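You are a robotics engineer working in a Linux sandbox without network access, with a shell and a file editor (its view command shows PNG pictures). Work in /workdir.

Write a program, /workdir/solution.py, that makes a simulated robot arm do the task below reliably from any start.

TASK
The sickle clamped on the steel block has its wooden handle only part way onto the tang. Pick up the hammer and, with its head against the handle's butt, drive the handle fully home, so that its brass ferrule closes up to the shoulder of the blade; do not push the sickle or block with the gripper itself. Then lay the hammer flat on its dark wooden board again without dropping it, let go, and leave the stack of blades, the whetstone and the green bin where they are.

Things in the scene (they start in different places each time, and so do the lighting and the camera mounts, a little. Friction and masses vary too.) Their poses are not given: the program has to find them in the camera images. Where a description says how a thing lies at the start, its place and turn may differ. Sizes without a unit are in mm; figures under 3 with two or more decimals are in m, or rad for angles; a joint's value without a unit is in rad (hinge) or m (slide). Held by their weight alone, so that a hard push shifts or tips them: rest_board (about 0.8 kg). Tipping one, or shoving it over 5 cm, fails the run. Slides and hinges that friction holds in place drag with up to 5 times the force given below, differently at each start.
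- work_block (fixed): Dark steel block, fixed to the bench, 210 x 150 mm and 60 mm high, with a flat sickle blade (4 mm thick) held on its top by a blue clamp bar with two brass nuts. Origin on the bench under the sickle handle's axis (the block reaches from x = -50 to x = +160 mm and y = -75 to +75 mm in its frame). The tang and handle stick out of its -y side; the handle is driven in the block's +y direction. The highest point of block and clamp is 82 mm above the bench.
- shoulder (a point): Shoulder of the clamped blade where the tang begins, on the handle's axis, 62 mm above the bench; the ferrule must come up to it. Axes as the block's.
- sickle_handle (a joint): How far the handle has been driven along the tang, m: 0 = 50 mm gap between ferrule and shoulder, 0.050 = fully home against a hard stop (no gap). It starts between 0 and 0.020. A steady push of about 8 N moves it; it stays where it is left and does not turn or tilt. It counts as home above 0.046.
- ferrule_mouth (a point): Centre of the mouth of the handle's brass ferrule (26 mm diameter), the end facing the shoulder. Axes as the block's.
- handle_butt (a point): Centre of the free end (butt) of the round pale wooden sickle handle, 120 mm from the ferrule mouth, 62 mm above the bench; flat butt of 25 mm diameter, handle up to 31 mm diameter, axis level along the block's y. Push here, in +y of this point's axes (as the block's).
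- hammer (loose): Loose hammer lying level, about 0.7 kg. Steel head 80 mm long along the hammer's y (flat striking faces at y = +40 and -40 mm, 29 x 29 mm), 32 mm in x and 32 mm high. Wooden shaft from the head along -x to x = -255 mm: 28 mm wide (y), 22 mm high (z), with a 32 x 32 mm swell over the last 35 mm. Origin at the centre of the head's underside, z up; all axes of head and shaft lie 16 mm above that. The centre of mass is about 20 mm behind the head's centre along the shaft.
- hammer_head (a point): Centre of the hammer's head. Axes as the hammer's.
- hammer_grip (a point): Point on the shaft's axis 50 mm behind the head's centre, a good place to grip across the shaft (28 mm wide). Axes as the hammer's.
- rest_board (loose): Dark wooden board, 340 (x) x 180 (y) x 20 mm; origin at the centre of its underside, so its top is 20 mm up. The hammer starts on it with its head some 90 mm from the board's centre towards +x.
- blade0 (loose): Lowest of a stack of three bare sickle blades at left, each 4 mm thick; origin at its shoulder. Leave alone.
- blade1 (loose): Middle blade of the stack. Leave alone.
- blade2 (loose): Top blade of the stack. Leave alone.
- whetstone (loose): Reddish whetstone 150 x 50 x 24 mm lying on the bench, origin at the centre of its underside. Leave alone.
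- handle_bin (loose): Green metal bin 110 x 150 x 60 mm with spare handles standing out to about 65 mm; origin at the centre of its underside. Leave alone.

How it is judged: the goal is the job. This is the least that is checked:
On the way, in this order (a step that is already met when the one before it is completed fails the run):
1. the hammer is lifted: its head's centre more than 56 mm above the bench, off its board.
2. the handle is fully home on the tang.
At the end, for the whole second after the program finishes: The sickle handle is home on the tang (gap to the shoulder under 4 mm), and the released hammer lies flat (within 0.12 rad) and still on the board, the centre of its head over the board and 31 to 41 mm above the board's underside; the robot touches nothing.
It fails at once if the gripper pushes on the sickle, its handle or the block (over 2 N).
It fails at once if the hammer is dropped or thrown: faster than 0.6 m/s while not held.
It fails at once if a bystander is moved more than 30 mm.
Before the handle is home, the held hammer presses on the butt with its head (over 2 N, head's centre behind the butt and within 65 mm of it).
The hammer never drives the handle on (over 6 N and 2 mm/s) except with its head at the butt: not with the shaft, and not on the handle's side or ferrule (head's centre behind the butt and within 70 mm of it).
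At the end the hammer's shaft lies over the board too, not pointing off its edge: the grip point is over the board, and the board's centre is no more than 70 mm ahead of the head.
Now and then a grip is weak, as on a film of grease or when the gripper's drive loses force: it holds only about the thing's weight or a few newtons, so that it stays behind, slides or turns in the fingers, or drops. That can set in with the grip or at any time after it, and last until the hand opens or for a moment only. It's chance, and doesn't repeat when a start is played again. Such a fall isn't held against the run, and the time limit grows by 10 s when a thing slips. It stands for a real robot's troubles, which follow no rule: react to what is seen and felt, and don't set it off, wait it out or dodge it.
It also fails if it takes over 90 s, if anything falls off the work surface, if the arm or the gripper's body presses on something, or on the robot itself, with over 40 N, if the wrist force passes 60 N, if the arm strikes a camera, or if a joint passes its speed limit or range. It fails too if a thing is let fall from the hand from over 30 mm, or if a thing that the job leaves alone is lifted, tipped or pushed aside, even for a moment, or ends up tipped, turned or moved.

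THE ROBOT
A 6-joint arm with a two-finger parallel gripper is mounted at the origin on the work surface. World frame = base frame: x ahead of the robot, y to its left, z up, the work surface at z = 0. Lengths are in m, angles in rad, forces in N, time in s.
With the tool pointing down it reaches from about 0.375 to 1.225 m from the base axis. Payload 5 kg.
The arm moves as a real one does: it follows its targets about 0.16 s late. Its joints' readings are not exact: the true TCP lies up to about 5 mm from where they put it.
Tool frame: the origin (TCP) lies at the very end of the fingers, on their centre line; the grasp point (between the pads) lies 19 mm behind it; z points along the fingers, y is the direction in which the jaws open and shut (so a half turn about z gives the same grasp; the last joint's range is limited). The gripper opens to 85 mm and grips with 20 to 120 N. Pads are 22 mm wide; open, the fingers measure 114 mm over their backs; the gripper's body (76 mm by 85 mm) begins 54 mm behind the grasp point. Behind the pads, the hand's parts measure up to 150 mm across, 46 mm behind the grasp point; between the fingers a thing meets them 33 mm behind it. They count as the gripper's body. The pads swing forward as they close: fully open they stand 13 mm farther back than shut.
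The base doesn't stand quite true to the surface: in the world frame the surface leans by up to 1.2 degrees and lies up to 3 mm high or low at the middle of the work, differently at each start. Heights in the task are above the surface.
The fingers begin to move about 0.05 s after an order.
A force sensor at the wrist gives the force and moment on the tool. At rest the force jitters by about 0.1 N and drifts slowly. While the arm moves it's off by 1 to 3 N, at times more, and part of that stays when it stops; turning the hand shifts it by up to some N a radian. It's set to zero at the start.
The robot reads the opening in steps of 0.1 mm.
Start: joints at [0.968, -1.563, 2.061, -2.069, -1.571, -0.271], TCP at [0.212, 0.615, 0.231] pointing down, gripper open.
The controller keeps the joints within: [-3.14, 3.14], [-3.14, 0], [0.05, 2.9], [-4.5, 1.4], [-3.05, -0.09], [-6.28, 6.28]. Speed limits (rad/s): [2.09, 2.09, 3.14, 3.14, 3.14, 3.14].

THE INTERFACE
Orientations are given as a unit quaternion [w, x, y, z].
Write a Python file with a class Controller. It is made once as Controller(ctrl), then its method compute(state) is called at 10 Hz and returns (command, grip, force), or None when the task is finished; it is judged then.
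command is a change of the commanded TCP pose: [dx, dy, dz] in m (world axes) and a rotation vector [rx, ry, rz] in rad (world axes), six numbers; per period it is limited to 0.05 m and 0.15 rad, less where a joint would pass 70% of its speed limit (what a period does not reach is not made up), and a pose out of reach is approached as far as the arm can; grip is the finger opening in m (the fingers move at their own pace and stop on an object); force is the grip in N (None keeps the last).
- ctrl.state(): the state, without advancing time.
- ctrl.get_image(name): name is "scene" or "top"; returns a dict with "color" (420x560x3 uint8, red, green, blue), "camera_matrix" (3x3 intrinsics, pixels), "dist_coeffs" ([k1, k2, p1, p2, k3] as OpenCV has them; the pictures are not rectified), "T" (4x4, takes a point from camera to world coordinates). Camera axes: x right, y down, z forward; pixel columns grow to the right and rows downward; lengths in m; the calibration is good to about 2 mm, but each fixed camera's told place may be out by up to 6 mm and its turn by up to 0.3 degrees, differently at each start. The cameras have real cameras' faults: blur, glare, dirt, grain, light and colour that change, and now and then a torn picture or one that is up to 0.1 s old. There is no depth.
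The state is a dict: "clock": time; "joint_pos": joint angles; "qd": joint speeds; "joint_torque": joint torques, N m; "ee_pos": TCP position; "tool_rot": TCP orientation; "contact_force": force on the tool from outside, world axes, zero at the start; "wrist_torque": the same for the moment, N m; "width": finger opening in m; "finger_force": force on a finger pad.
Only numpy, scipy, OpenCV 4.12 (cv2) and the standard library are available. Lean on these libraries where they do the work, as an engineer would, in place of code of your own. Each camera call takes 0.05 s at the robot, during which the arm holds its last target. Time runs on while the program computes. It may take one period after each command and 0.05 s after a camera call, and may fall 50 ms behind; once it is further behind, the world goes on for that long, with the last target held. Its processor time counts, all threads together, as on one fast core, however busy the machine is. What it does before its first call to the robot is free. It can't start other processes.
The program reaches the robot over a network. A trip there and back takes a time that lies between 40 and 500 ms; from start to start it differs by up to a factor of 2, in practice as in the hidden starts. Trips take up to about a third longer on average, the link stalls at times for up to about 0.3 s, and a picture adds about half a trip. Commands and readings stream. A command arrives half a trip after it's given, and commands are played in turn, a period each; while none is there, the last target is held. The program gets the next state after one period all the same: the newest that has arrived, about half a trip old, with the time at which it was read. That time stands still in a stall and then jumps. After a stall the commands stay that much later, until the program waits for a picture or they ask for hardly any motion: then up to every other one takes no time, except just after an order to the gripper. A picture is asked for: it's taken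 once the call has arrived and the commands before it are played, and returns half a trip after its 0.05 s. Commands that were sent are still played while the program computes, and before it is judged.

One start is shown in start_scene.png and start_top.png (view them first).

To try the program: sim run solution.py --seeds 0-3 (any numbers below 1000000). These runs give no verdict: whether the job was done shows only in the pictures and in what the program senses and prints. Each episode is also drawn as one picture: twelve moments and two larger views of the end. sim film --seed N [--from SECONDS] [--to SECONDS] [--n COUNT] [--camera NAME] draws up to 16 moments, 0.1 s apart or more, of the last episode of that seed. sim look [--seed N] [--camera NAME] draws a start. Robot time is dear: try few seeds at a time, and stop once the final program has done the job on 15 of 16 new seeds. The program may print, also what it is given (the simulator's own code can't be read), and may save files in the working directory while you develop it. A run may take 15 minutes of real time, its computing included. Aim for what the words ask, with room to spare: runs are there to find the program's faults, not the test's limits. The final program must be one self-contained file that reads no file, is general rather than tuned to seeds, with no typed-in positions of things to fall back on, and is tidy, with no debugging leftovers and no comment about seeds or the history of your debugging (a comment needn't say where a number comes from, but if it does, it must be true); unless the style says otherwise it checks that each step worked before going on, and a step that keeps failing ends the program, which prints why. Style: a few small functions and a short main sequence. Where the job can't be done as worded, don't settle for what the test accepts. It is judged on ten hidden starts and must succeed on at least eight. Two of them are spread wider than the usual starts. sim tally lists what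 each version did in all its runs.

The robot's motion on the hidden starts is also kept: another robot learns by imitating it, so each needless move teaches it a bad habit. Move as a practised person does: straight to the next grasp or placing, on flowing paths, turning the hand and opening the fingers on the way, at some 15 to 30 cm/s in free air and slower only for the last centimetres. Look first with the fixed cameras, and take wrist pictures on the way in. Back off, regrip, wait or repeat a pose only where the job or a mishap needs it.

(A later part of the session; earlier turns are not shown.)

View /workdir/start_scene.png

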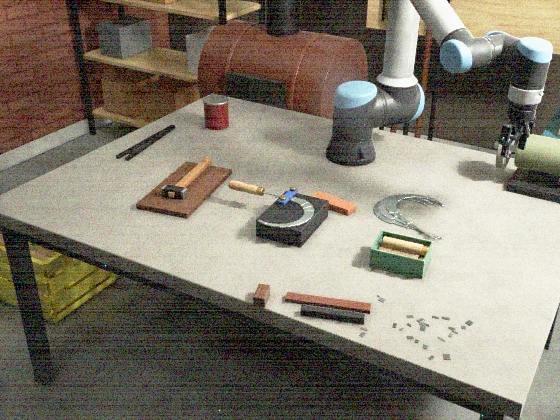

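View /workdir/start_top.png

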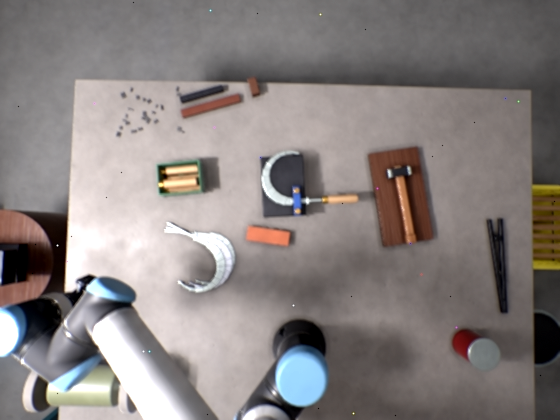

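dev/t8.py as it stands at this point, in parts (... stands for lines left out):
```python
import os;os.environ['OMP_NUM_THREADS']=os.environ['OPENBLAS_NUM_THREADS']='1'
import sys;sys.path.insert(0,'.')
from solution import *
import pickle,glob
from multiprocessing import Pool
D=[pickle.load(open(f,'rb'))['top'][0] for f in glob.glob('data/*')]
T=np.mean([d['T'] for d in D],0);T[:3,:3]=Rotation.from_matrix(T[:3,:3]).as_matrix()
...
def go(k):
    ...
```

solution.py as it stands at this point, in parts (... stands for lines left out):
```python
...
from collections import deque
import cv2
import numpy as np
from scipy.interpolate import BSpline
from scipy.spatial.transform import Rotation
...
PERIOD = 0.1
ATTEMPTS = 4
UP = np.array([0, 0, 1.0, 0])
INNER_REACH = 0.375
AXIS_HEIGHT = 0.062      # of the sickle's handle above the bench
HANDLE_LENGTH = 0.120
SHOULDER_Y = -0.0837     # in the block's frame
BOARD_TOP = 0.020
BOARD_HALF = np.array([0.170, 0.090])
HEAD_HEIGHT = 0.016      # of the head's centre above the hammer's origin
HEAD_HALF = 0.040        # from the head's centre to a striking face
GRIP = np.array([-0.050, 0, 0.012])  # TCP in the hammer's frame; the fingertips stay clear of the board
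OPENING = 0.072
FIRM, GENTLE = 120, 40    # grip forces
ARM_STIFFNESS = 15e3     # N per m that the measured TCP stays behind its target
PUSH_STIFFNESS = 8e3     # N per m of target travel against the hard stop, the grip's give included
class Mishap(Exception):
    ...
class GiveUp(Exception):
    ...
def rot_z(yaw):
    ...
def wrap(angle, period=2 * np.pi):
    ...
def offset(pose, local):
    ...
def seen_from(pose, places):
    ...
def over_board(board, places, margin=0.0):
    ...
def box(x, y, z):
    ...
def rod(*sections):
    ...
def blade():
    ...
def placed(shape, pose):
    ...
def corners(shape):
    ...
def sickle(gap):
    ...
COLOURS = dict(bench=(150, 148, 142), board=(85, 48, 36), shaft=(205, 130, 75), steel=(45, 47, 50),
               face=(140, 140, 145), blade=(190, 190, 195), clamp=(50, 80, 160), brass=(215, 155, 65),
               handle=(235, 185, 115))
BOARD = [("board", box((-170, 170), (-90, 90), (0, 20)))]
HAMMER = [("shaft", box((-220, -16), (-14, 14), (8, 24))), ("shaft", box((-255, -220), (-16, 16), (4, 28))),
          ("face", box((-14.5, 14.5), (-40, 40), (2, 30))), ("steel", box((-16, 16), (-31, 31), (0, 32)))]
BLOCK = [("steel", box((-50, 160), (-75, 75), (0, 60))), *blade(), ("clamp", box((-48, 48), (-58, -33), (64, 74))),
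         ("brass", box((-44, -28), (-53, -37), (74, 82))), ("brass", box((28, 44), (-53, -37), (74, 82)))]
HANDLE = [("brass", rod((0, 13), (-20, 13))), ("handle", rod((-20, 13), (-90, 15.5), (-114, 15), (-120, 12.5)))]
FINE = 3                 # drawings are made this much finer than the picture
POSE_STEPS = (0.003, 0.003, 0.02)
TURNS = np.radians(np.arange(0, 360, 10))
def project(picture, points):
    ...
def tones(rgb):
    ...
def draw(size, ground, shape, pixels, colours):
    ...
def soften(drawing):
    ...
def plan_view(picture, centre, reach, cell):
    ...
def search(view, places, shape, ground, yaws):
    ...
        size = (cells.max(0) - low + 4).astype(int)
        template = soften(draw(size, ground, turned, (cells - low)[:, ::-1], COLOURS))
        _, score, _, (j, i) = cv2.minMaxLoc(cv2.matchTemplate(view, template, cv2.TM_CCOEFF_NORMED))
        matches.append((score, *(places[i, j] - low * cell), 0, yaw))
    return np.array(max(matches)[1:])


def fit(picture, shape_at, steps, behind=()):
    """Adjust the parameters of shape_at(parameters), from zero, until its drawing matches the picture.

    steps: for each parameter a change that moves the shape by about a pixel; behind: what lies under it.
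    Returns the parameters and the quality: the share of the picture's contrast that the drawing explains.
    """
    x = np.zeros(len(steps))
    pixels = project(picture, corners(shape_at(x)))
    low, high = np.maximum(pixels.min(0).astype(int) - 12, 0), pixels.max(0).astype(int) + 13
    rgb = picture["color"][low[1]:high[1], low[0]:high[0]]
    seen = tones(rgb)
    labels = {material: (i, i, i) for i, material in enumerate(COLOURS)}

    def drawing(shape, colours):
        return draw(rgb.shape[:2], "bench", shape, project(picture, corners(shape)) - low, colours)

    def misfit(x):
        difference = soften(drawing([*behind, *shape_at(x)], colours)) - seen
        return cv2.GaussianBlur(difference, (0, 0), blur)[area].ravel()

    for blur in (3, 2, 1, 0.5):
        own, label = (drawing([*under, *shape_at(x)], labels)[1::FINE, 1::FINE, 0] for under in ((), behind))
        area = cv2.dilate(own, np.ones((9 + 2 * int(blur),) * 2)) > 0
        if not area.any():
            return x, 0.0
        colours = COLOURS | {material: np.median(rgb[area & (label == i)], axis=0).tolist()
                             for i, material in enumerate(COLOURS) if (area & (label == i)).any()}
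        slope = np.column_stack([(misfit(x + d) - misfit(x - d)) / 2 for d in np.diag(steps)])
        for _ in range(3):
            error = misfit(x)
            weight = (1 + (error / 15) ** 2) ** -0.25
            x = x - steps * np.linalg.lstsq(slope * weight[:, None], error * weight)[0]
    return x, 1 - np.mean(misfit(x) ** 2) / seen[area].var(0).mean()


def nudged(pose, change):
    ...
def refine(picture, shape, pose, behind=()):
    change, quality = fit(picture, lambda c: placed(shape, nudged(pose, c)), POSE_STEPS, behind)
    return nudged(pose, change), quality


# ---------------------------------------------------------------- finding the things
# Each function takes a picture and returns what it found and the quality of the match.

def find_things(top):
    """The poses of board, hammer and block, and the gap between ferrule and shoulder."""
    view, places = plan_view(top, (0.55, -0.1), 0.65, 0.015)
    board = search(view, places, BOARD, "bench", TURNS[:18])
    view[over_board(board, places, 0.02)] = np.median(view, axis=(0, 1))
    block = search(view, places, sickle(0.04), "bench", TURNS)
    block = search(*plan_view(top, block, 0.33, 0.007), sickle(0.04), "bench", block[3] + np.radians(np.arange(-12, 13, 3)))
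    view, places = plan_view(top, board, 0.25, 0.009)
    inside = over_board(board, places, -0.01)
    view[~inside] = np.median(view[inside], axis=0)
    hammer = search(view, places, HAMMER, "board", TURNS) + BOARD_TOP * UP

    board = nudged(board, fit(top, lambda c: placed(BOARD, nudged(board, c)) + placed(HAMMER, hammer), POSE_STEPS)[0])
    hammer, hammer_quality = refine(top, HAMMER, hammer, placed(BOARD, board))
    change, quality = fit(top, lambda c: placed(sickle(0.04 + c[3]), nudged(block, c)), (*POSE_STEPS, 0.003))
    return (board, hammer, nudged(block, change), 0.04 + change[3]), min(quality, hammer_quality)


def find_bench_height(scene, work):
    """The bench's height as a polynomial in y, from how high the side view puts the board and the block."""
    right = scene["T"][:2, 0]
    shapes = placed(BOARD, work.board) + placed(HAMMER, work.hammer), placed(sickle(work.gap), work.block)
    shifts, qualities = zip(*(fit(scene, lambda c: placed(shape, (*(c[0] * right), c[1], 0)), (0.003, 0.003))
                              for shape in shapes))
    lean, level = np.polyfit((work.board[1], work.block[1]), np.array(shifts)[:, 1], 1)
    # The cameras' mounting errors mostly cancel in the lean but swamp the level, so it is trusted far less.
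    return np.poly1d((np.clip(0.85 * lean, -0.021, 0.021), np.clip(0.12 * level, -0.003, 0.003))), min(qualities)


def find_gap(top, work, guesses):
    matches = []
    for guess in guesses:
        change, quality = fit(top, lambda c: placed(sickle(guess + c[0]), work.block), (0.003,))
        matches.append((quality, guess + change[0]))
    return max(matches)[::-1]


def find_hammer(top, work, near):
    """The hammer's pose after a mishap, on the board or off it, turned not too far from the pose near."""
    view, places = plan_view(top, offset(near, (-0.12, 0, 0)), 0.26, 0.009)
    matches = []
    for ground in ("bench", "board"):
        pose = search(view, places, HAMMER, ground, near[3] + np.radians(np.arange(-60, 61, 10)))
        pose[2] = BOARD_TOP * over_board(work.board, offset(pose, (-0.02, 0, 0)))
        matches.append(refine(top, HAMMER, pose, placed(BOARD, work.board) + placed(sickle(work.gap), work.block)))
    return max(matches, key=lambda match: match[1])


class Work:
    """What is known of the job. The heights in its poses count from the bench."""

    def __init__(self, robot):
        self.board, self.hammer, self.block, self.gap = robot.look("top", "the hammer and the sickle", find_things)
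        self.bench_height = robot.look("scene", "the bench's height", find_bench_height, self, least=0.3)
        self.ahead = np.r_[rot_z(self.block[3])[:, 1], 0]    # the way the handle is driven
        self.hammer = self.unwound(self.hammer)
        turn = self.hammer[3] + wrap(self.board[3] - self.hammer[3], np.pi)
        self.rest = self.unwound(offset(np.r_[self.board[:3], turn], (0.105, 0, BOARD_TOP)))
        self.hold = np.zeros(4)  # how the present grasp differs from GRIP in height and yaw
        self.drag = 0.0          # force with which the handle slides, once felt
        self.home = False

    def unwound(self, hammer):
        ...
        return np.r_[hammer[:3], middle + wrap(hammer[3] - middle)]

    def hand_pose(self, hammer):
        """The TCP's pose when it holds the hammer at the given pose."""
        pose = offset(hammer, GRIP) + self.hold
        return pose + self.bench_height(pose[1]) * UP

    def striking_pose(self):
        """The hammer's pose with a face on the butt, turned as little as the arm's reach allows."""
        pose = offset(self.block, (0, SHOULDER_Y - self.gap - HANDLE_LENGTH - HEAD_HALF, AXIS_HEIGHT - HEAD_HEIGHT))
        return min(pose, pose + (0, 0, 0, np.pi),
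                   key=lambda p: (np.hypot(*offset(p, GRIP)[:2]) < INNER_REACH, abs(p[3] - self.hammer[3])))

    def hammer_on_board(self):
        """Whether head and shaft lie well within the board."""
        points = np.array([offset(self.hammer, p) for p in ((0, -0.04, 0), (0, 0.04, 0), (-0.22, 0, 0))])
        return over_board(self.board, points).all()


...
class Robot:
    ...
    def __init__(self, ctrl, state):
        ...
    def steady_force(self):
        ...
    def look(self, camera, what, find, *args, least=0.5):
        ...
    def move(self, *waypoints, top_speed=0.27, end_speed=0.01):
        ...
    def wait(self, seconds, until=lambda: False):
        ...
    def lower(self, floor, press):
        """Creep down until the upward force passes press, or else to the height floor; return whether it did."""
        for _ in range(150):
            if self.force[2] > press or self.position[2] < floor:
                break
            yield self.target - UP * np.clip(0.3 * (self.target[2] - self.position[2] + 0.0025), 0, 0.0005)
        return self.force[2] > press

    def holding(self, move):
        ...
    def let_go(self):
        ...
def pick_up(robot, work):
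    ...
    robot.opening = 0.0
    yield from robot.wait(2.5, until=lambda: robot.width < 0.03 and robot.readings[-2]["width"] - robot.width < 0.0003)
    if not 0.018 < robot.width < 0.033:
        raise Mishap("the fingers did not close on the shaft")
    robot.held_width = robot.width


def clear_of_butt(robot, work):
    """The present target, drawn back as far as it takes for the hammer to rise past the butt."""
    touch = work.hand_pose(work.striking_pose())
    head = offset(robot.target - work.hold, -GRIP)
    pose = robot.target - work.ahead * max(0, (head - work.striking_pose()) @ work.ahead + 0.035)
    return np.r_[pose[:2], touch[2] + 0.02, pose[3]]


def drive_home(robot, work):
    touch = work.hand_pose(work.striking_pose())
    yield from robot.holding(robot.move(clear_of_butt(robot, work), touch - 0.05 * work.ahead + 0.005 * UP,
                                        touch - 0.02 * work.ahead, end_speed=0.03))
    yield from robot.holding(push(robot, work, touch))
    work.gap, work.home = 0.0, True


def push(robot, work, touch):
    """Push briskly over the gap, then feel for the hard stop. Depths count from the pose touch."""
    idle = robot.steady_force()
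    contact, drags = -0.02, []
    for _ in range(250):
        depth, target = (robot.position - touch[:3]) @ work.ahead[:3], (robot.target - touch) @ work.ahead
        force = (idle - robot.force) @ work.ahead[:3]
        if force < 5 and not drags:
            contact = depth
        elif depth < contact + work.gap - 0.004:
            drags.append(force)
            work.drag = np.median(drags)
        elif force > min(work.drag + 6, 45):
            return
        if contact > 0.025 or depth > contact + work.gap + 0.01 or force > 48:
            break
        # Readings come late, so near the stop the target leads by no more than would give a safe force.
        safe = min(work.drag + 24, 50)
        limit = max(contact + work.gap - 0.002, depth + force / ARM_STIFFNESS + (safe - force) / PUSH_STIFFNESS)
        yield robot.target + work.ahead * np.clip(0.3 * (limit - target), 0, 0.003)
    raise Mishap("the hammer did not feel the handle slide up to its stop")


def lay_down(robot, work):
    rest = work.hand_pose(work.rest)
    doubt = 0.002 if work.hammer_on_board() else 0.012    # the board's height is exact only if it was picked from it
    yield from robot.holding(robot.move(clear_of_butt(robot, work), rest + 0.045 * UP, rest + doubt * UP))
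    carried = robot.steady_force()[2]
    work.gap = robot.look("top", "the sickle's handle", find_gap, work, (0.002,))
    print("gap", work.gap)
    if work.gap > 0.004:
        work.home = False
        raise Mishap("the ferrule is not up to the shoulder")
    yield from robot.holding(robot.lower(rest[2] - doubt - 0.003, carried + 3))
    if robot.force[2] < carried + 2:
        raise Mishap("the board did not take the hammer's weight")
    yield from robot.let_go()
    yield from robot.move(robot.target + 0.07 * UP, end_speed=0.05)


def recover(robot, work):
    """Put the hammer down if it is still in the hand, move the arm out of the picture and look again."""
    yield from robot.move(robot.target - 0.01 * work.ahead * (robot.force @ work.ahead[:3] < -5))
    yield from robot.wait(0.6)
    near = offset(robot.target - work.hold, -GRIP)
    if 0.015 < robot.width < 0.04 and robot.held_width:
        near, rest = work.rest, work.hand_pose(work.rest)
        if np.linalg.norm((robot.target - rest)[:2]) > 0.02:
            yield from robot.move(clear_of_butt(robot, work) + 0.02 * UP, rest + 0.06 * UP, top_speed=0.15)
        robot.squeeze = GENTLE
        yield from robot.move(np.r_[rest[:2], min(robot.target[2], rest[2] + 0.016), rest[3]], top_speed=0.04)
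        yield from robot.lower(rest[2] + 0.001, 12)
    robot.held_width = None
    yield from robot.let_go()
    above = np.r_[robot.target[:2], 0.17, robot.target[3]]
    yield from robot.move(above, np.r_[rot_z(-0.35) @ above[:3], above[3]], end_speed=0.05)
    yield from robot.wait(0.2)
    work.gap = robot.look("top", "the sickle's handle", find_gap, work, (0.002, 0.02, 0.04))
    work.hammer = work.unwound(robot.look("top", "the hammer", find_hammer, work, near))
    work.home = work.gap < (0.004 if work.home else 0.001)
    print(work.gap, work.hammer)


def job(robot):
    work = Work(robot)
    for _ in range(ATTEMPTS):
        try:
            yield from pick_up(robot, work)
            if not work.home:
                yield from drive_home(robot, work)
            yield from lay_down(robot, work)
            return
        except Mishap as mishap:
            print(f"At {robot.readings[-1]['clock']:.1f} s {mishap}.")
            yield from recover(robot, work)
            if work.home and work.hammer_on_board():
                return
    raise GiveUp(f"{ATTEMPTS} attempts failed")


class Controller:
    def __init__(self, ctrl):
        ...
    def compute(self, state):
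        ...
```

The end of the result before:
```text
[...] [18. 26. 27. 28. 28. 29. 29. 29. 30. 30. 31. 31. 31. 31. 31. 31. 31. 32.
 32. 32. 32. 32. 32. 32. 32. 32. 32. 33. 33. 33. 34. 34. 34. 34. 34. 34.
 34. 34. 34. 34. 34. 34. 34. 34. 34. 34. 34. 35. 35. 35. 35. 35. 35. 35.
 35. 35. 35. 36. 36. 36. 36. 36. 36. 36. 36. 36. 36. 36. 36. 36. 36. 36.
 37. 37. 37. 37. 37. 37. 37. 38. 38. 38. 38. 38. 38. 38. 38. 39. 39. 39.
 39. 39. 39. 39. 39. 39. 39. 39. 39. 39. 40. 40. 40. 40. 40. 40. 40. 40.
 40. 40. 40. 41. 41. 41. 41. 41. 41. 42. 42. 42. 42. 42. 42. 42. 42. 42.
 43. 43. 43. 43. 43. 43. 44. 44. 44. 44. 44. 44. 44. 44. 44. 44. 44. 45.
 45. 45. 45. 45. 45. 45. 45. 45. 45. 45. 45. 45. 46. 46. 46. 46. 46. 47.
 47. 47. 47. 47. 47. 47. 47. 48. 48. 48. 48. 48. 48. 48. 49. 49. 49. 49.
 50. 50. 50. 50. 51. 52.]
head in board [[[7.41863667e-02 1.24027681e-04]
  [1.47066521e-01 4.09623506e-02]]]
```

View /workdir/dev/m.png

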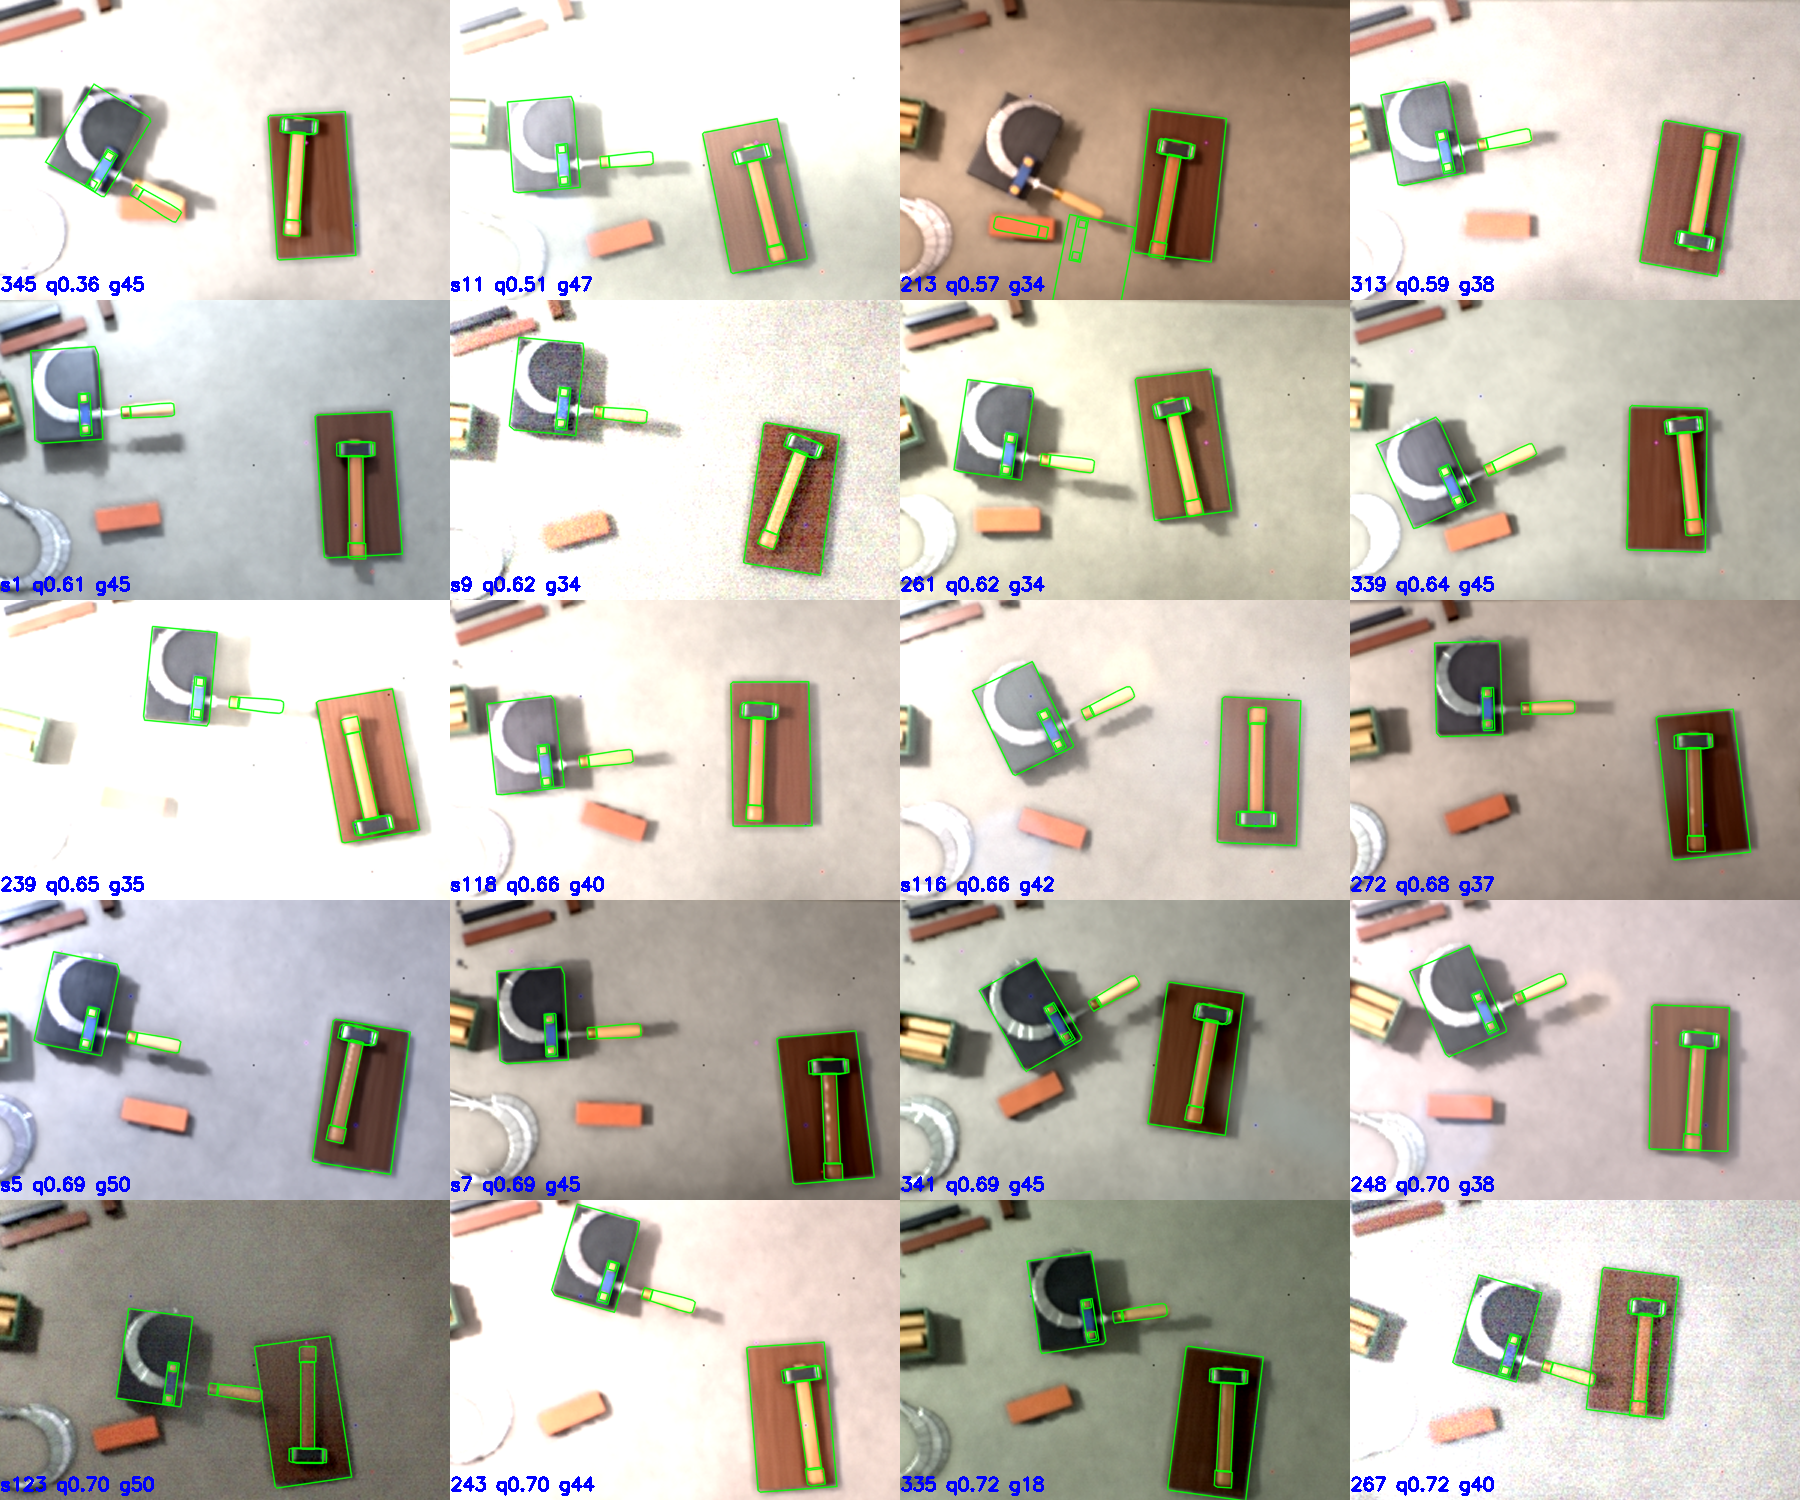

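```bash
cd /workdir; cp dev/R2.pkl dev/R2_old.pkl; python3 - <<'E'
t=open('solution.py').read()
t=t.replace('''search(view, places, sickle(0.04), "bench", TURNS)''','''search(view, places, BLOCK, "bench", TURNS)''')
t=t.replace('''search(*plan_view(top, block, 0.33, 0.007), sickle(0.04), "bench", block[3] + np.radians(np.arange(-12, 13, 3)))''','''search(*plan_view(top, block, 0.24, 0.005), BLOCK, "bench", block[3] + np.radians(np.arange(-21, 22, 3)))''')
t=t.replace('def fit(picture, shape_at, steps, behind=()):','def fit(picture, shape_at, steps, behind=(), blurs=(3, 2, 1, 0.5), ignore="bench"):')
t=t.replace('for blur in (3, 2, 1, 0.5):','for blur in blurs:')
t=t.replace('''area = cv2.dilate(own, np.ones((9 + 2 * int(blur),) * 2)) > 0''','''area = cv2.dilate(own * (own != labels[ignore][0]), np.ones((7 + 2 * int(blur),) * 2)) > 0''')
t=t.replace('''nudged(block, c)), (*POSE_STEPS, 0.003))''','''nudged(block, c)), (*POSE_STEPS, 0.003),
                          blurs=(1.5, 1, 0.5, 0.5), ignore="steel")''')
open('solution.py','w').write(t)
E
cat >> dev/t8.py <<'E'
O={r[1]:r for r in pickle.load(open('dev/R2_old.pkl','rb'))}
bt=lambda r:offset(r[5],(0,SHOULDER_Y-r[2]-.12,0))
D=sorted([(round(np.linalg.norm((bt(r)-bt(O[r[1]]))[:2])*1e3,1),r[1],round((r[2]-O[r[1]][2])*1e3,1),round(wrap(r[5][3]-O[r[1]][5][3]),3),round(np.linalg.norm((r[4]-O[r[1]][4])[:2])*1e3,1)) for r in R])[::-1]
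print([tuple(map(str,d)) for d in D[:10]]);print('mean gap change',np.median([d[2] for d in D]),'hammer',max(d[4] for d in D))
E
python3 dev/t8.py
```

View /workdir/dev/m.png

```text
[('s1', 0.45, 91), ('s11', 0.52, 46), ('345', 0.64, 38), ('239', 0.66, 37), ('313', 0.68, 34), ('s7', 0.7, 45), ('s9', 0.71, 36), ('272', 0.71, 41), ('s123', 0.72, 51), ('298', 0.75, 37), ('255', 0.75, 44), ('261', 0.75, 36), ('214', 0.76, 42), ('232', 0.76, 43), ('324', 0.76, 36), ('257', 0.76, 28), ('317', 0.77, 45), ('338', 0.77, 31), ('243', 0.77, 46), ('275', 0.77, 36), ('339', 0.78, 45), ('296', 0.78, 40), ('327', 0.78, 32), ('329', 0.78, 38)]
[24. 28. 29. 30. 30. 31. 31. 31. 31. 31. 31. 32. 32. 32. 32. 32. 32. 33.
 33. 33. 33. 33. 34. 34. 34. 34. 34. 34. 34. 34. 34. 35. 35. 35. 35. 35.
 35. 35. 35. 35. 35. 35. 35. 36. 36. 36. 36. 36. 36. 36. 36. 36. 36. 36.
 36. 37. 37. 37. 37. 37. 37. 37. 37. 37. 37. 37. 37. 38. 38. 38. 38. 38.
 39. 39. 39. 39. 39. 39. 39. 39. 39. 40. 40. 40. 40. 40. 40. 40. 40. 40.
 40. 40. 40. 40. 41. 41. 41. 41. 41. 41. 41. 41. 41. 41. 41. 41. 41. 42.
 42. 42. 42. 42. 42. 42. 42. 42. 43. 43. 43. 43. 43. 44. 44. 44. 44. 44.
 44. 44. 44. 44. 44. 44. 45. 45. 45. 45. 45. 45. 45. 45. 45. 45. 45. 46.
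 46. 46. 46. 46. 46. 46. 46. 46. 46. 47. 47. 47. 47. 47. 47. 47. 47. 48.
 48. 48. 48. 48. 49. 49. 49. 49. 49. 49. 49. 50. 50. 50. 50. 50. 51. 51.
 51. 51. 51. 52. 52. 91.]
head in board [[[7.42627715e-02 1.12240694e-04]
  [1.47074465e-01 4.12005313e-02]]]
[('452.1', 's1', '46.2', '-3.074', '0.6'), ('241.1', '213', '7.1', '2.89', '0.1'), ('30.3', '345', '-6.8', '0.129', '0.1'), ('9.5', 's11', '-0.9', '-0.04', '0.2'), ('6.6', '313', '-4.2', '0.02', '0.0'), ('6.6', '255', '8.1', '-0.011', '0.2'), ('3.4', '204', '-1.2', '0.001', '0.1'), ('2.5', '239', '1.9', '0.016', '0.0'), ('2.3', '335', '6.2', '-0.014', '0.1'), ('2.3', '261', '1.5', '0.007', '0.2')]
mean gap change 1.2 hammer 1.1
```

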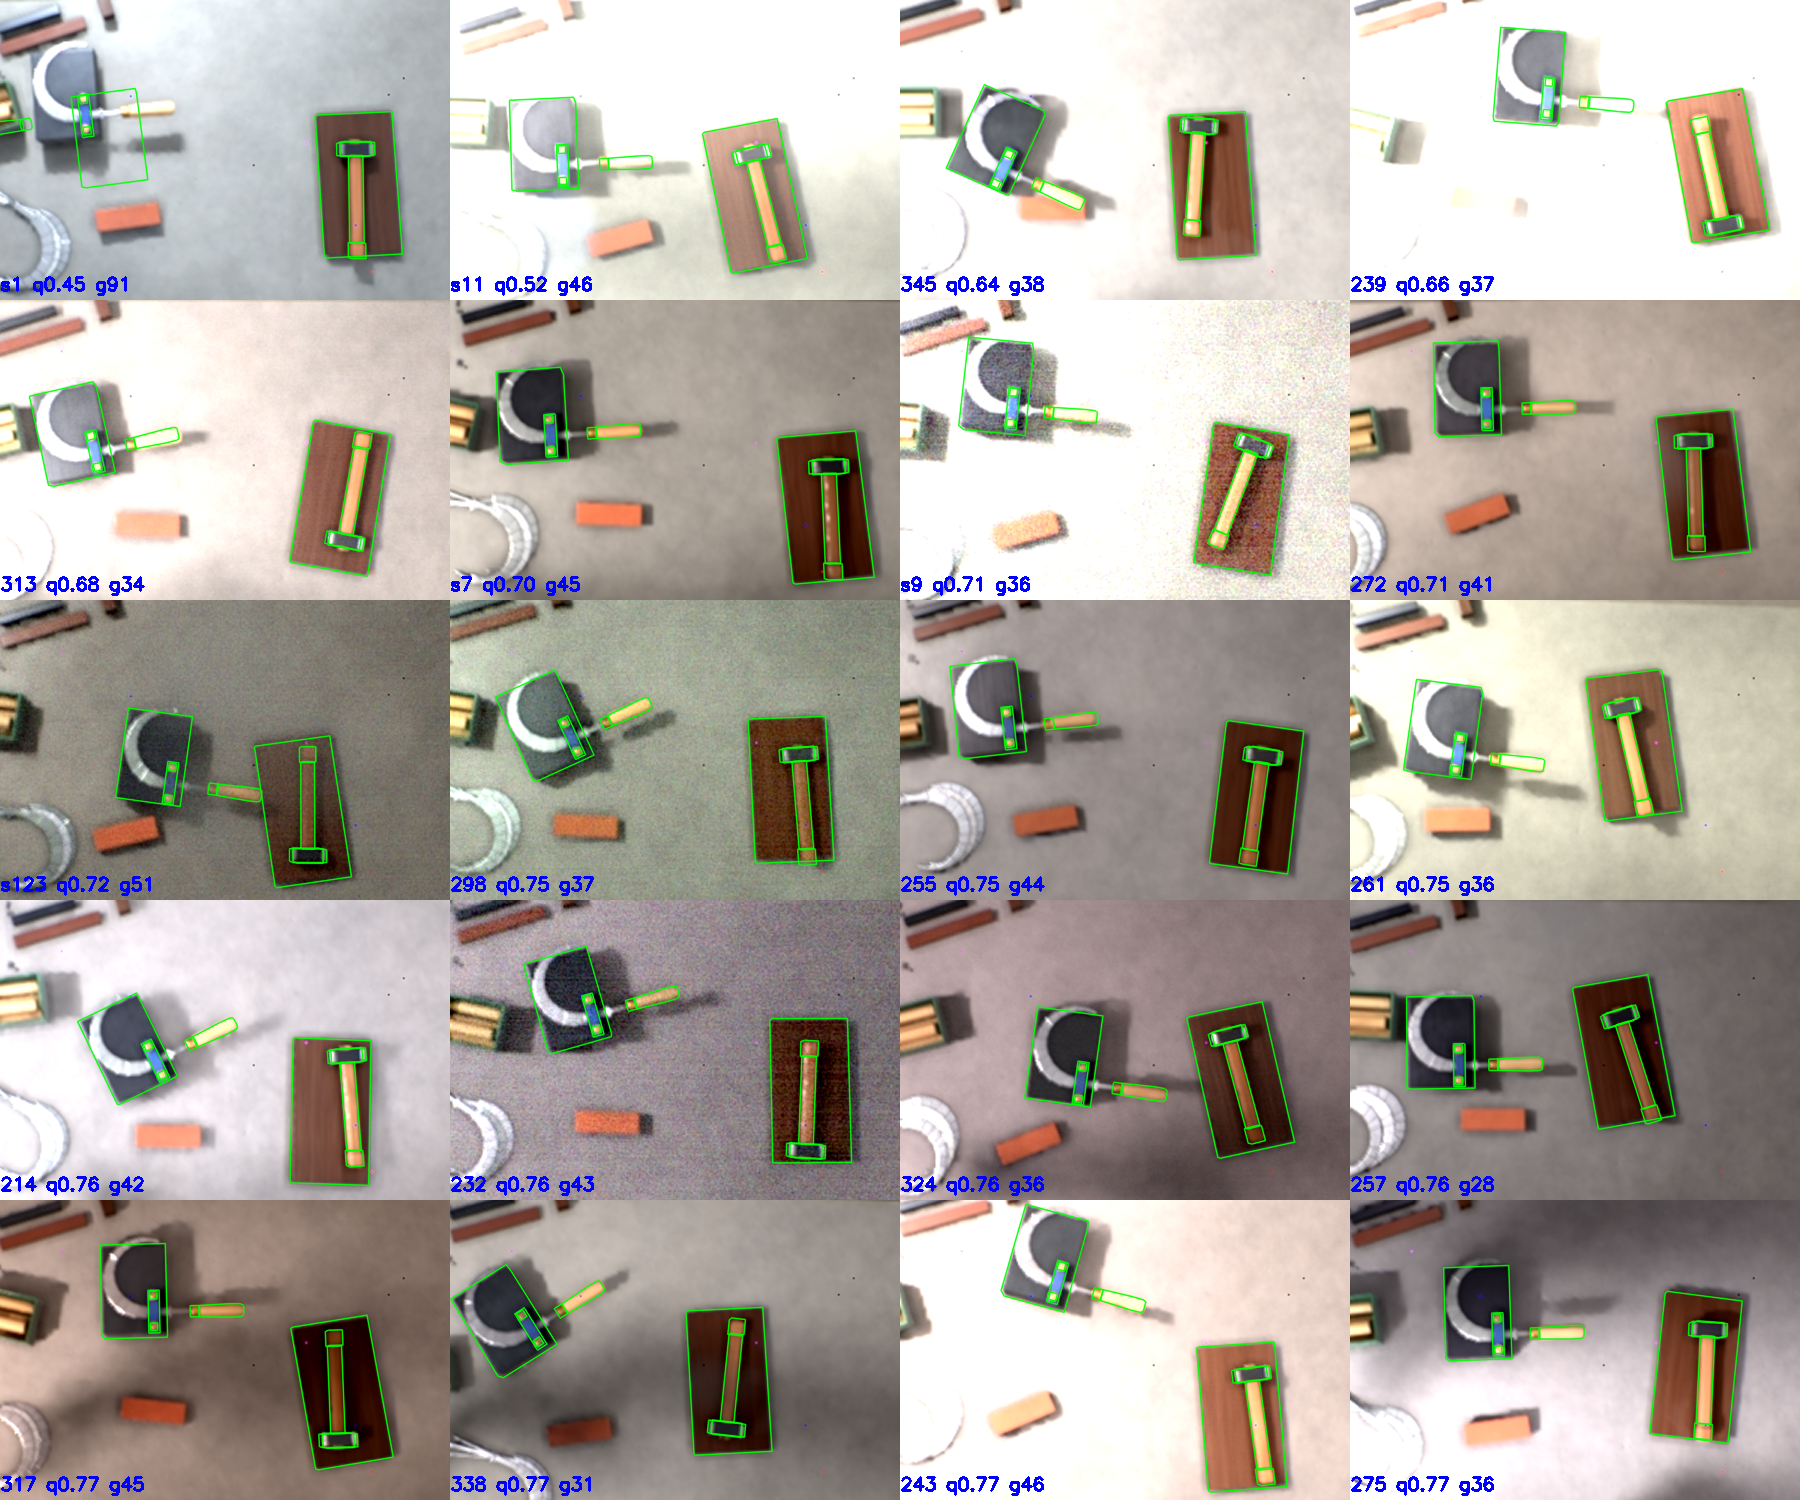

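```bash
cd /workdir; python3 - <<'E'
t=open('solution.py').read()
a=t.index('def find_things(');b=t.index('def find_hammer(')
t=t[:a]+'''def find_sickle(top, rough):
    """The block's pose and the gap between ferrule and shoulder, from a rough pose of the block."""
    block = search(*plan_view(top, rough, 0.22, 0.006), BLOCK, "bench", rough[3] + np.radians(np.arange(-18, 19, 3)))
    # The block's own outline is left out of the fit, as its shadow would pull it aside.
    change, quality = fit(top, lambda c: placed(sickle(0.04 + c[3]), nudged(block, c)), (*POSE_STEPS, 0.003),
                          blurs=(2, 1.5, 1, 0.5, 0.5), ignore="steel")
    return (nudged(block, change), 0.04 + change[3]), quality


def find_things(top):
    """The poses of board, hammer and block, and the gap between ferrule and shoulder."""
    view, places = plan_view(top, (0.55, -0.1), 0.65, 0.015)
    board = search(view, places, BOARD, "bench", TURNS[:18])
    view[over_board(board, places, 0.02)] = np.median(view, axis=(0, 1))
    matches = [find_sickle(top, search(view, places, shape, "bench", TURNS)) for shape in (BLOCK, sickle(0.04))]
    (block, gap), sickle_quality = max(matches, key=lambda match: match[1])

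    view, places = plan_view(top, board, 0.25, 0.009)
    inside = over_board(board, places, -0.01)
    view[~inside] = np.median(view[inside], axis=0)
    hammer = search(view, places, HAMMER, "board", TURNS) + BOARD_TOP * UP
    board = nudged(board, fit(top, lambda c: placed(BOARD, nudged(board, c)) + placed(HAMMER, hammer), POSE_STEPS)[0])
    hammer, hammer_quality = refine(top, HAMMER, hammer, placed(BOARD, board))
    return (board, hammer, block, gap), min(sickle_quality, hammer_quality)


def find_heights(scene, board, hammer, block, gap):
    """From the side view: the bench's height as a polynomial in y, and a second measure of the gap."""
    def shifted(shape, change):
        return placed(shape, (*(change[0] * scene["T"][:2, 0]), change[1], 0))

    at_board, board_quality = fit(scene, lambda c: shifted(placed(BOARD, board) + placed(HAMMER, hammer), c), (0.003,) * 2)
    at_block, quality = fit(scene, lambda c: shifted(placed(sickle(gap), block), c), (0.003,) * 2)
    change, _ = fit(scene, lambda c: shifted(placed(sickle(gap + c[2]), block), at_block + c[:2]), (0.003,) * 3,
                    blurs=(1.5, 1, 0.5), ignore="steel")
    lean, level = np.polyfit((board[1], block[1]), (at_board[1], at_block[1]), 1)
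    # The cameras' mounting errors mostly cancel in the lean but swamp the level, so that is trusted far less.
    height = np.poly1d((np.clip(0.85 * lean, -0.021, 0.021), np.clip(0.12 * level, -0.003, 0.003)))
    return (height, gap + change[2]), min(board_quality, quality)


'''+t[b:]
open('solution.py','w').write(t)
E
python3 dev/t8.py; cat > dev/t9.py <<'E'
import os;os.environ['OMP_NUM_THREADS']=os.environ['OPENBLAS_NUM_THREADS']='1'
import sys;sys.path.insert(0,'.')
from solution import *
import pickle,glob
from multiprocessing import Pool
def go(f):
    d=pickle.load(open(f,'rb'));tr=np.nan
    if f.startswith('data'): top,sc=d['top'][0],d['scene'][0]
    else:
        if f.startswith('dev'): top,sc=d[1][:2];u=d[2][-1];L=[s for t,c,s in d[0] if t in('push','hold')]
        else:
            if d[2] is None: return f
            top=d[1][0][2];sc=[p[2] for p in d[1] if p[1]=='scene'][0];u=d[2]['ahead'][:3] if 'ahead' in d[2] else rot_z(d[2]['block'][3])[:,1];L=[l[2] for l in d[0] if l[0].startswith('drive')][8:]
        x=np.array([s['ee_pos']@u for s in L]);F=np.array([-s['contact_force']@u for s in L]);i=np.argmax(F>6);j=np.where(F<np.median(F[i:])+1)[0][-1]
        tr=(x[j]-(x[i]+x[i-1])/2)*1e3
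    r,q=find_things(top);(h,g2),q2=find_heights(sc,*r)
    return '%s q %.2f %.2f top %.1f scene %.1f travel %.1f  hb %.1f'%(f,q,q2,r[3]*1e3,g2*1e3,tr,h(r[1][1])*1e3)
print('\n'.join(Pool(4).map(go,sorted(glob.glob('data/*')+glob.glob('logs/s*')+glob.glob('dev/log_*')))))
E
python3 dev/t9.py
```

```text
[('s11', 0.6, 47), ('345', 0.63, 37), ('239', 0.66, 36), ('s7', 0.7, 45), ('313', 0.71, 38), ('272', 0.71, 41), ('s9', 0.71, 35), ('s123', 0.72, 51), ('298', 0.75, 37), ('s1', 0.76, 45), ('261', 0.76, 36), ('214', 0.76, 42), ('232', 0.76, 43), ('324', 0.76, 36), ('257', 0.76, 29), ('317', 0.77, 45), ('338', 0.77, 31), ('275', 0.77, 36), ('243', 0.77, 45), ('335', 0.77, 20), ('296', 0.78, 39), ('339', 0.78, 46), ('327', 0.78, 32), ('329', 0.78, 39)]
[20. 29. 29. 30. 30. 31. 31. 31. 31. 31. 31. 32. 32. 32. 32. 32. 32. 33.
 33. 33. 33. 33. 34. 34. 34. 34. 34. 34. 34. 34. 35. 35. 35. 35. 35. 35.
 35. 35. 35. 35. 35. 35. 35. 36. 36. 36. 36. 36. 36. 36. 36. 36. 36. 37.
 37. 37. 37. 37. 37. 37. 37. 37. 37. 37. 37. 37. 37. 37. 37. 38. 38. 38.
 39. 39. 39. 39. 39. 39. 39. 39. 39. 39. 39. 39. 40. 40. 40. 40. 40. 40.
 40. 40. 40. 40. 40. 40. 40. 41. 41. 41. 41. 41. 41. 41. 41. 41. 41. 41.
 42. 42. 42. 42. 42. 42. 42. 42. 42. 42. 43. 43. 44. 44. 44. 44. 44. 44.
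 44. 44. 44. 44. 44. 45. 45. 45. 45. 45. 45. 45. 45. 45. 45. 45. 46. 46.
 46. 46. 46. 46. 46. 46. 47. 47. 47. 47. 47. 47. 47. 47. 47. 47. 47. 48.
 48. 48. 48. 48. 49. 49. 49. 49. 49. 49. 49. 50. 50. 50. 50. 50. 50. 51.
 51. 51. 51. 51. 52. 52.]
head in board [[[7.42627715e-02 1.12240694e-04]
  [1.47074465e-01 4.12005313e-02]]]
[('241.1', '213', '7.1', '2.89', '0.1'), ('30.2', '345', '-7.3', '0.128', '0.1'), ('11.5', 's11', '-0.1', '0.052', '0.2'), ('3.6', '313', '0.4', '0.017', '0.0'), ('2.1', '335', '2.4', '-0.014', '0.1'), ('2.1', '265', '4.5', '-0.009', '0.2'), ('1.9', '261', '1.6', '0.006', '0.2'), ('1.8', '239', '1.6', '0.013', '0.0'), ('1.4', '274', '1.4', '-0.01', '0.7'), ('1.4', '243', '0.7', '0.008', '0.0')]
mean gap change 1.2 hammer 1.1
data/s100.pkl q 0.83 0.59 top 31.5 scene 31.0 travel nan  hb 1.2
data/s101.pkl q 0.84 0.77 top 44.9 scene 44.7 travel nan  hb 1.9
data/s102.pkl q 0.88 0.74 top 37.3 scene 34.8 travel nan  hb -4.1
data/s103.pkl q 0.79 0.79 top 34.1 scene 30.9 travel nan  hb -1.1
data/s104.pkl q 0.86 0.75 top 42.4 scene 39.4 travel nan  hb -1.0
data/s105.pkl q 0.84 0.63 top 44.3 scene 41.5 travel nan  hb 2.5
data/s106.pkl q 0.81 0.81 top 32.1 scene 32.5 travel nan  hb -3.9
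data/s107.pkl q 0.83 0.70 top 40.4 scene 42.3 travel nan  hb 4.2
data/s108.pkl q 0.83 0.82 top 46.6 scene 42.6 travel nan  hb -2.6
data/s109.pkl q 0.80 0.83 top 42.3 scene 40.6 travel nan  hb 3.2
data/s110.pkl q 0.87 0.62 top 46.0 scene 48.0 travel nan  hb -2.5
data/s111.pkl q 0.86 0.71 top 35.4 scene 32.9 travel nan  hb 2.9
data/s112.pkl q 0.84 0.76 top 49.1 scene 49.6 travel nan  hb 2.1
data/s113.pkl q 0.86 0.70 top 41.8 scene 38.2 travel nan  hb -2.6
data/s114.pkl q 0.83 0.70 top 38.9 scene 38.9 travel nan  hb 0.3
data/s115.pkl q 0.86 0.75 top 49.7 scene 51.1 travel nan  hb 2.8
data/s116.pkl q 0.83 0.75 top 43.6 scene 40.3 travel nan  hb -0.6
data/s117.pkl q 0.83 0.67 top 40.5 scene 41.3 travel nan  hb -2.8
data/s118.pkl q 0.80 0.49 top 41.2 scene 38.1 travel nan  hb -2.5
data/s119.pkl q 0.87 0.74 top 35.7 scene 33.1 travel nan  hb -1.1
data/s120.pkl q 0.82 0.81 top 38.8 scene 39.9 travel nan  hb 2.8
data/s121.pkl q 0.87 0.68 top 38.6 scene 40.2 travel nan  hb -2.3
data/s122.pkl q 0.86 0.64 top 33.9 scene 40.7 travel nan  hb 0.3
data/s123.pkl q 0.72 0.62 top 51.1 scene 49.0 travel nan  hb -1.8
dev/log_3276.pkl q 0.83 0.70 top 40.4 scene 42.3 travel 40.9  hb 4.2
dev/log_3747.pkl q 0.87 0.62 top 46.0 scene 48.0 travel 45.4  hb -2.5
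dev/log_4866.pkl q 0.81 0.81 top 32.1 scene 32.5 travel 31.6  hb -3.9
dev/log_5012.pkl q 0.84 0.63 top 44.3 scene 41.5 travel 42.7  hb 2.5
dev/log_5292.pkl q 0.83 0.82 top 46.6 scene 42.6 travel 45.7  hb -2.6
dev/log_6038.pkl q 0.80 0.83 top 42.3 scene 40.6 travel 39.2  hb 3.2
logs/s0.pkl q 0.82 0.68 top 35.5 scene 23.2 travel 34.3  hb -2.5
logs/s1.pkl q 0.76 0.80 top 45.4 scene 45.6 travel 44.7  hb -0.2
logs/s10.pkl q 0.85 0.77 top 40.4 scene 48.0 travel 40.1  hb -1.6
logs/s11.pkl q 0.60 0.71 top 46.5 scene 46.8 travel -188.5  hb 1.2
logs/s2.pkl q 0.85 0.68 top 39.5 scene 38.1 travel 38.4  hb -6.6
logs/s3.pkl q 0.79 0.67 top 49.0 scene 47.1 travel 47.8  hb -2.9
logs/s4.pkl q 0.83 0.78 top 37.6 scene 38.2 travel 38.7  hb 3.1
logs/s5.pkl
logs/s6.pkl q 0.89 0.66 top 30.8 scene 24.9 travel 30.3  hb -0.6
logs/s7.pkl q 0.70 0.73 top 45.4 scene 41.7 travel 46.0  hb -5.3
logs/s8.pkl q 0.79 0.70 top 33.3 scene 33.5 travel 32.1  hb 0.7
logs/s9.pkl q 0.71 0.84 top 34.8 scene 35.7 travel 36.5  hb 2.1
```

```bash
cd /workdir; python3 - <<'E'
t=open('solution.py').read()
def sub(a,b,new):
    global t
    i=t.index(a);j=t.index(b,i);t=t[:i]+new+t[j:]
def rep(a,b):
    global t
    assert a in t,a
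    t=t.replace(a,b)
sub('def find_heights(','class Work:','''def find_bench_height(scene, work):
    """The bench's height as a polynomial in y, from how high the side view puts the board and the block."""
    right = scene["T"][:2, 0]
    shapes = placed(BOARD, work.board) + placed(HAMMER, work.hammer), placed(sickle(work.gap), work.block)
    shifts, qualities = zip(*(fit(scene, lambda c: placed(shape, (*(c[0] * right), c[1], 0)), (0.003, 0.003))
                              for shape in shapes))
    lean, level = np.polyfit((work.board[1], work.block[1]), np.array(shifts)[:, 1], 1)
    # The cameras' mounting errors mostly cancel in the lean but swamp the level, so that is trusted far less.
    return np.poly1d((np.clip(0.85 * lean, -0.021, 0.021), np.clip(0.12 * level, -0.003, 0.003))), min(qualities)


def find_hammer(top, board, near):
    """The hammer's pose after a mishap, on the board or off it, turned not too far from the pose near."""
    view, places = plan_view(top, offset(near, (-0.12, 0, 0)), 0.26, 0.009)
    matches = []
    for ground in ("bench", "board"):
        pose = search(view, places, HAMMER, ground, near[3] + np.radians(np.arange(-60, 61, 10)))
        pose[2] = BOARD_TOP * over_board(board, offset(pose, (-0.02, 0, 0)))
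        matches.append(refine(top, HAMMER, pose, placed(BOARD, board)))
    return max(matches, key=lambda match: match[1])


''')
rep('''        self.drag = 0.0          # force with which the handle slides, once felt
''','''        self.drags = []          # forces felt while the handle slid
        self.stop = np.inf       # the depth of push at which the hard stop is expected
''')
rep('''    def striking_pose(self):
        """The hammer's pose with a face on the butt,''','''    def striking_pose(self):
        """The hammer's pose with a face where the butt was first seen,''')
sub('def clear_of_butt(','def recover(','''def clear_of_butt(robot, work):
    """A waypoint at carrying height, drawn back from the present target until the head is behind the butt."""
    strike = work.striking_pose()
    beyond = (work.hammer_pose(robot.target) - strike) @ work.ahead - work.gap * work.home
    pose = robot.target - work.ahead * max(0, beyond + 0.04)
    return np.r_[pose[:2], work.hand_pose(strike)[2] + 0.02, pose[3]]


def drive_home(robot, work):
    touch = work.hand_pose(work.striking_pose())
    yield from robot.holding(robot.move(clear_of_butt(robot, work), touch - 0.05 * work.ahead + 0.005 * UP,
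                                        touch - 0.02 * work.ahead, end_speed=0.03))
    yield from robot.holding(push(robot, work, touch))
    work.home = True


def push(robot, work, touch):
    """Push briskly over the gap, then feel for the hard stop. Depths count from the pose touch."""
    idle, known_stop, free = robot.steady_force(), work.stop, -0.02
    for _ in range(300):
        depth, target = (robot.position - touch[:3]) @ work.ahead[:3], (robot.target - touch) @ work.ahead
        force = (idle - robot.force) @ work.ahead[:3]
        drag = np.median(work.drags or 24)
        if force < 5:
            free = max(depth, -0.02)
            work.stop = min(known_stop, free + np.clip(work.gap, 0.03, 0.05))
        elif work.drags and force > drag + 6:
            if depth < work.stop - 0.012:
                raise Mishap("the handle stuck short of the shoulder")
            return
        elif depth > free + 0.006:
            work.drags.append(force)
        if depth > work.gap + 0.03 or (free > 0.03 and not work.drags):
            break
        # Readings come late, so near the stop the target leads by no more than would give a safe force.
        safe = min(drag + 24, 50)
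        limit = max(min(work.stop, free + 0.05) - 0.003, depth + force / ARM_STIFFNESS + (safe - force) / PUSH_STIFFNESS)
        yield robot.target + work.ahead * np.clip(0.3 * (limit - target), 0, 0.003)
    raise Mishap("the hammer did not feel the handle slide up to its stop")


def lay_down(robot, work):
    rest = work.hand_pose(work.rest)
    doubt = 0.002 if work.picked_from_board() else 0.012
    yield from robot.holding(robot.move(clear_of_butt(robot, work), rest + 0.045 * UP, rest + doubt * UP))
    carried = robot.steady_force()[2]
    yield from robot.holding(robot.lower(rest[2] - doubt - 0.003, carried + 3))
    if robot.force[2] < carried + 3:
        raise Mishap("the board did not take the hammer's weight")
    yield from robot.let_go()
    yield from robot.move(robot.target + 0.07 * UP, end_speed=0.05)


''')
rep('''    def striking_pose(''','''    def hammer_pose(self, hand):
        """The held hammer's place and yaw for a pose of the TCP."""
        return offset(hand - self.hold, -GRIP)

    def striking_pose(''')
rep("near = offset(robot.target - work.hold, -GRIP)","near = work.hammer_pose(robot.target)")
sub('    work.gap = robot.look("top", "the sickle','def job(','''    work.hammer = work.unwound(robot.look("top", "the hammer", find_hammer, work.board, near))


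''')
rep("work.picked_from_board()","work.hammer_on_board()")
rep("((0, -0.04, 0), (0, 0.04, 0), (-0.22, 0, 0))","((0, -0.03, 0), (0, 0.03, 0), (-0.22, 0, 0))")
rep('''        return self.force[2] > press
''','')
rep("; return whether it did.",".")
open('solution.py','w').write(t)
E
cat > dev/t10.py <<'E'
import sys;sys.path.insert(0,'.')
from solution import *
import pickle
R=pickle.load(open('dev/R2.pkl','rb'))
def surf(x,y,z): return np.array(np.meshgrid(np.linspace(*x,9),np.linspace(*y,7),np.linspace(*z,4))).reshape(3,-1).T
HP=np.r_[surf((-.016,.016),(-.04,.04),(0,.032)),np.array(np.meshgrid(np.linspace(-.255,0,30),(-.016,.016),(0,.016,.032))).reshape(3,-1).T]
def hand(w): return np.r_[surf((-.011,.011),(-w/2-.015,w/2+.015),(0,.045)),surf((-.02,.02),(-.075,.075),(.05,.1)),surf((-.038,.038),(-.043,.043),(.073,.15))]
def dist(P,pose,blk,gap):
    Q=(P@rot_z(pose[3]).T+pose[:3]-blk[:3])@rot_z(blk[3]);b=SHOULDER_Y-gap-.12
    return np.hypot(np.maximum(0,np.hypot(Q[:,0],Q[:,2]-.062)-.0155),np.maximum(0,b-Q[:,1])).min()
class Fake(Robot):
    def look(s,c,*a,**k): return s.found if c=='top' else np.poly1d([0,0.])
rng=np.random.default_rng(0);out=[]
for wide in (0,1):
  out=[]
  for q,k,g,b,h,blk in R:
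    if wide: blk=blk+(rng.uniform(-.03,.03),rng.uniform(-.03,.03),0,rng.uniform(-.15,.15))
    r=Fake(None,dict(ee_pos=np.array([.212,.615,.231]),tool_rot=[0,.814,.5806,0],width=.025,contact_force=np.zeros(3)));r.readings.append(r.readings[0]);r.found=(b,h,blk,g)
    w=Work(r);res=[];rad=[];n=[]
    def run(gen,stop):
        P=[]
        for t in gen:
            if stop(gen): break
            r.target=t;P.append(t)
        rad.append(min(np.hypot(*p[:2]) for p in P));n.append(len(P));return P
    P=run(pick_up(r,w),lambda g:0);res.append(min(dist(hand(.072),p,blk,g) for p in P))
    P=run(drive_home(r,w),lambda g:g.gi_yieldfrom.gi_frame.f_locals['move'].gi_code.co_name=='push')
    res.append(min(dist(HP,w.hammer_pose(p),blk,g) for p in P));res.append(min(dist(hand(.025),p,blk,g) for p in P))
    flip=abs(w.striking_pose()[3]-w.hammer[3])
    r.target=P[-1]+w.ahead*(.02+g);w.home=True
    P=run(lay_down(r,w),lambda g:g.gi_yieldfrom.gi_frame.f_locals['move'].gi_code.co_name=='lower')
    res.append(min(dist(HP,w.hammer_pose(p),blk,0) for p in P[2:]))
    out.append((*np.array(res)*1e3,*rad,*n,flip))
  o=np.array(out);np.set_printoptions(precision=3,suppress=True,linewidth=150)
  print('hand@pick ham@carry hand@carry ham@back | radii | ticks | turn');print(np.sort(o,0)[[0,1,2,4,93,-5,-1]])
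E
python3 dev/t10.py
```

```text
Traceback (most recent call last):
  File "/workdir/dev/t10.py", line 27, in <module>
    P=run(drive_home(r,w),lambda g:g.gi_yieldfrom.gi_frame.f_locals['move'].gi_code.co_name=='push')
  File "/workdir/dev/t10.py", line 22, in run
    for t in gen:
             ^^^
  File "/workdir/solution.py", line 407, in drive_home
    yield from robot.holding(push(robot, work, touch))
  File "/workdir/solution.py", line 361, in holding
    for target in move:
                  ^^^^
  File "/workdir/solution.py", line 433, in push
    raise Mishap("the hammer did not feel the handle slide up to its stop")
solution.Mishap: the hammer did not feel the handle slide up to its stop
```

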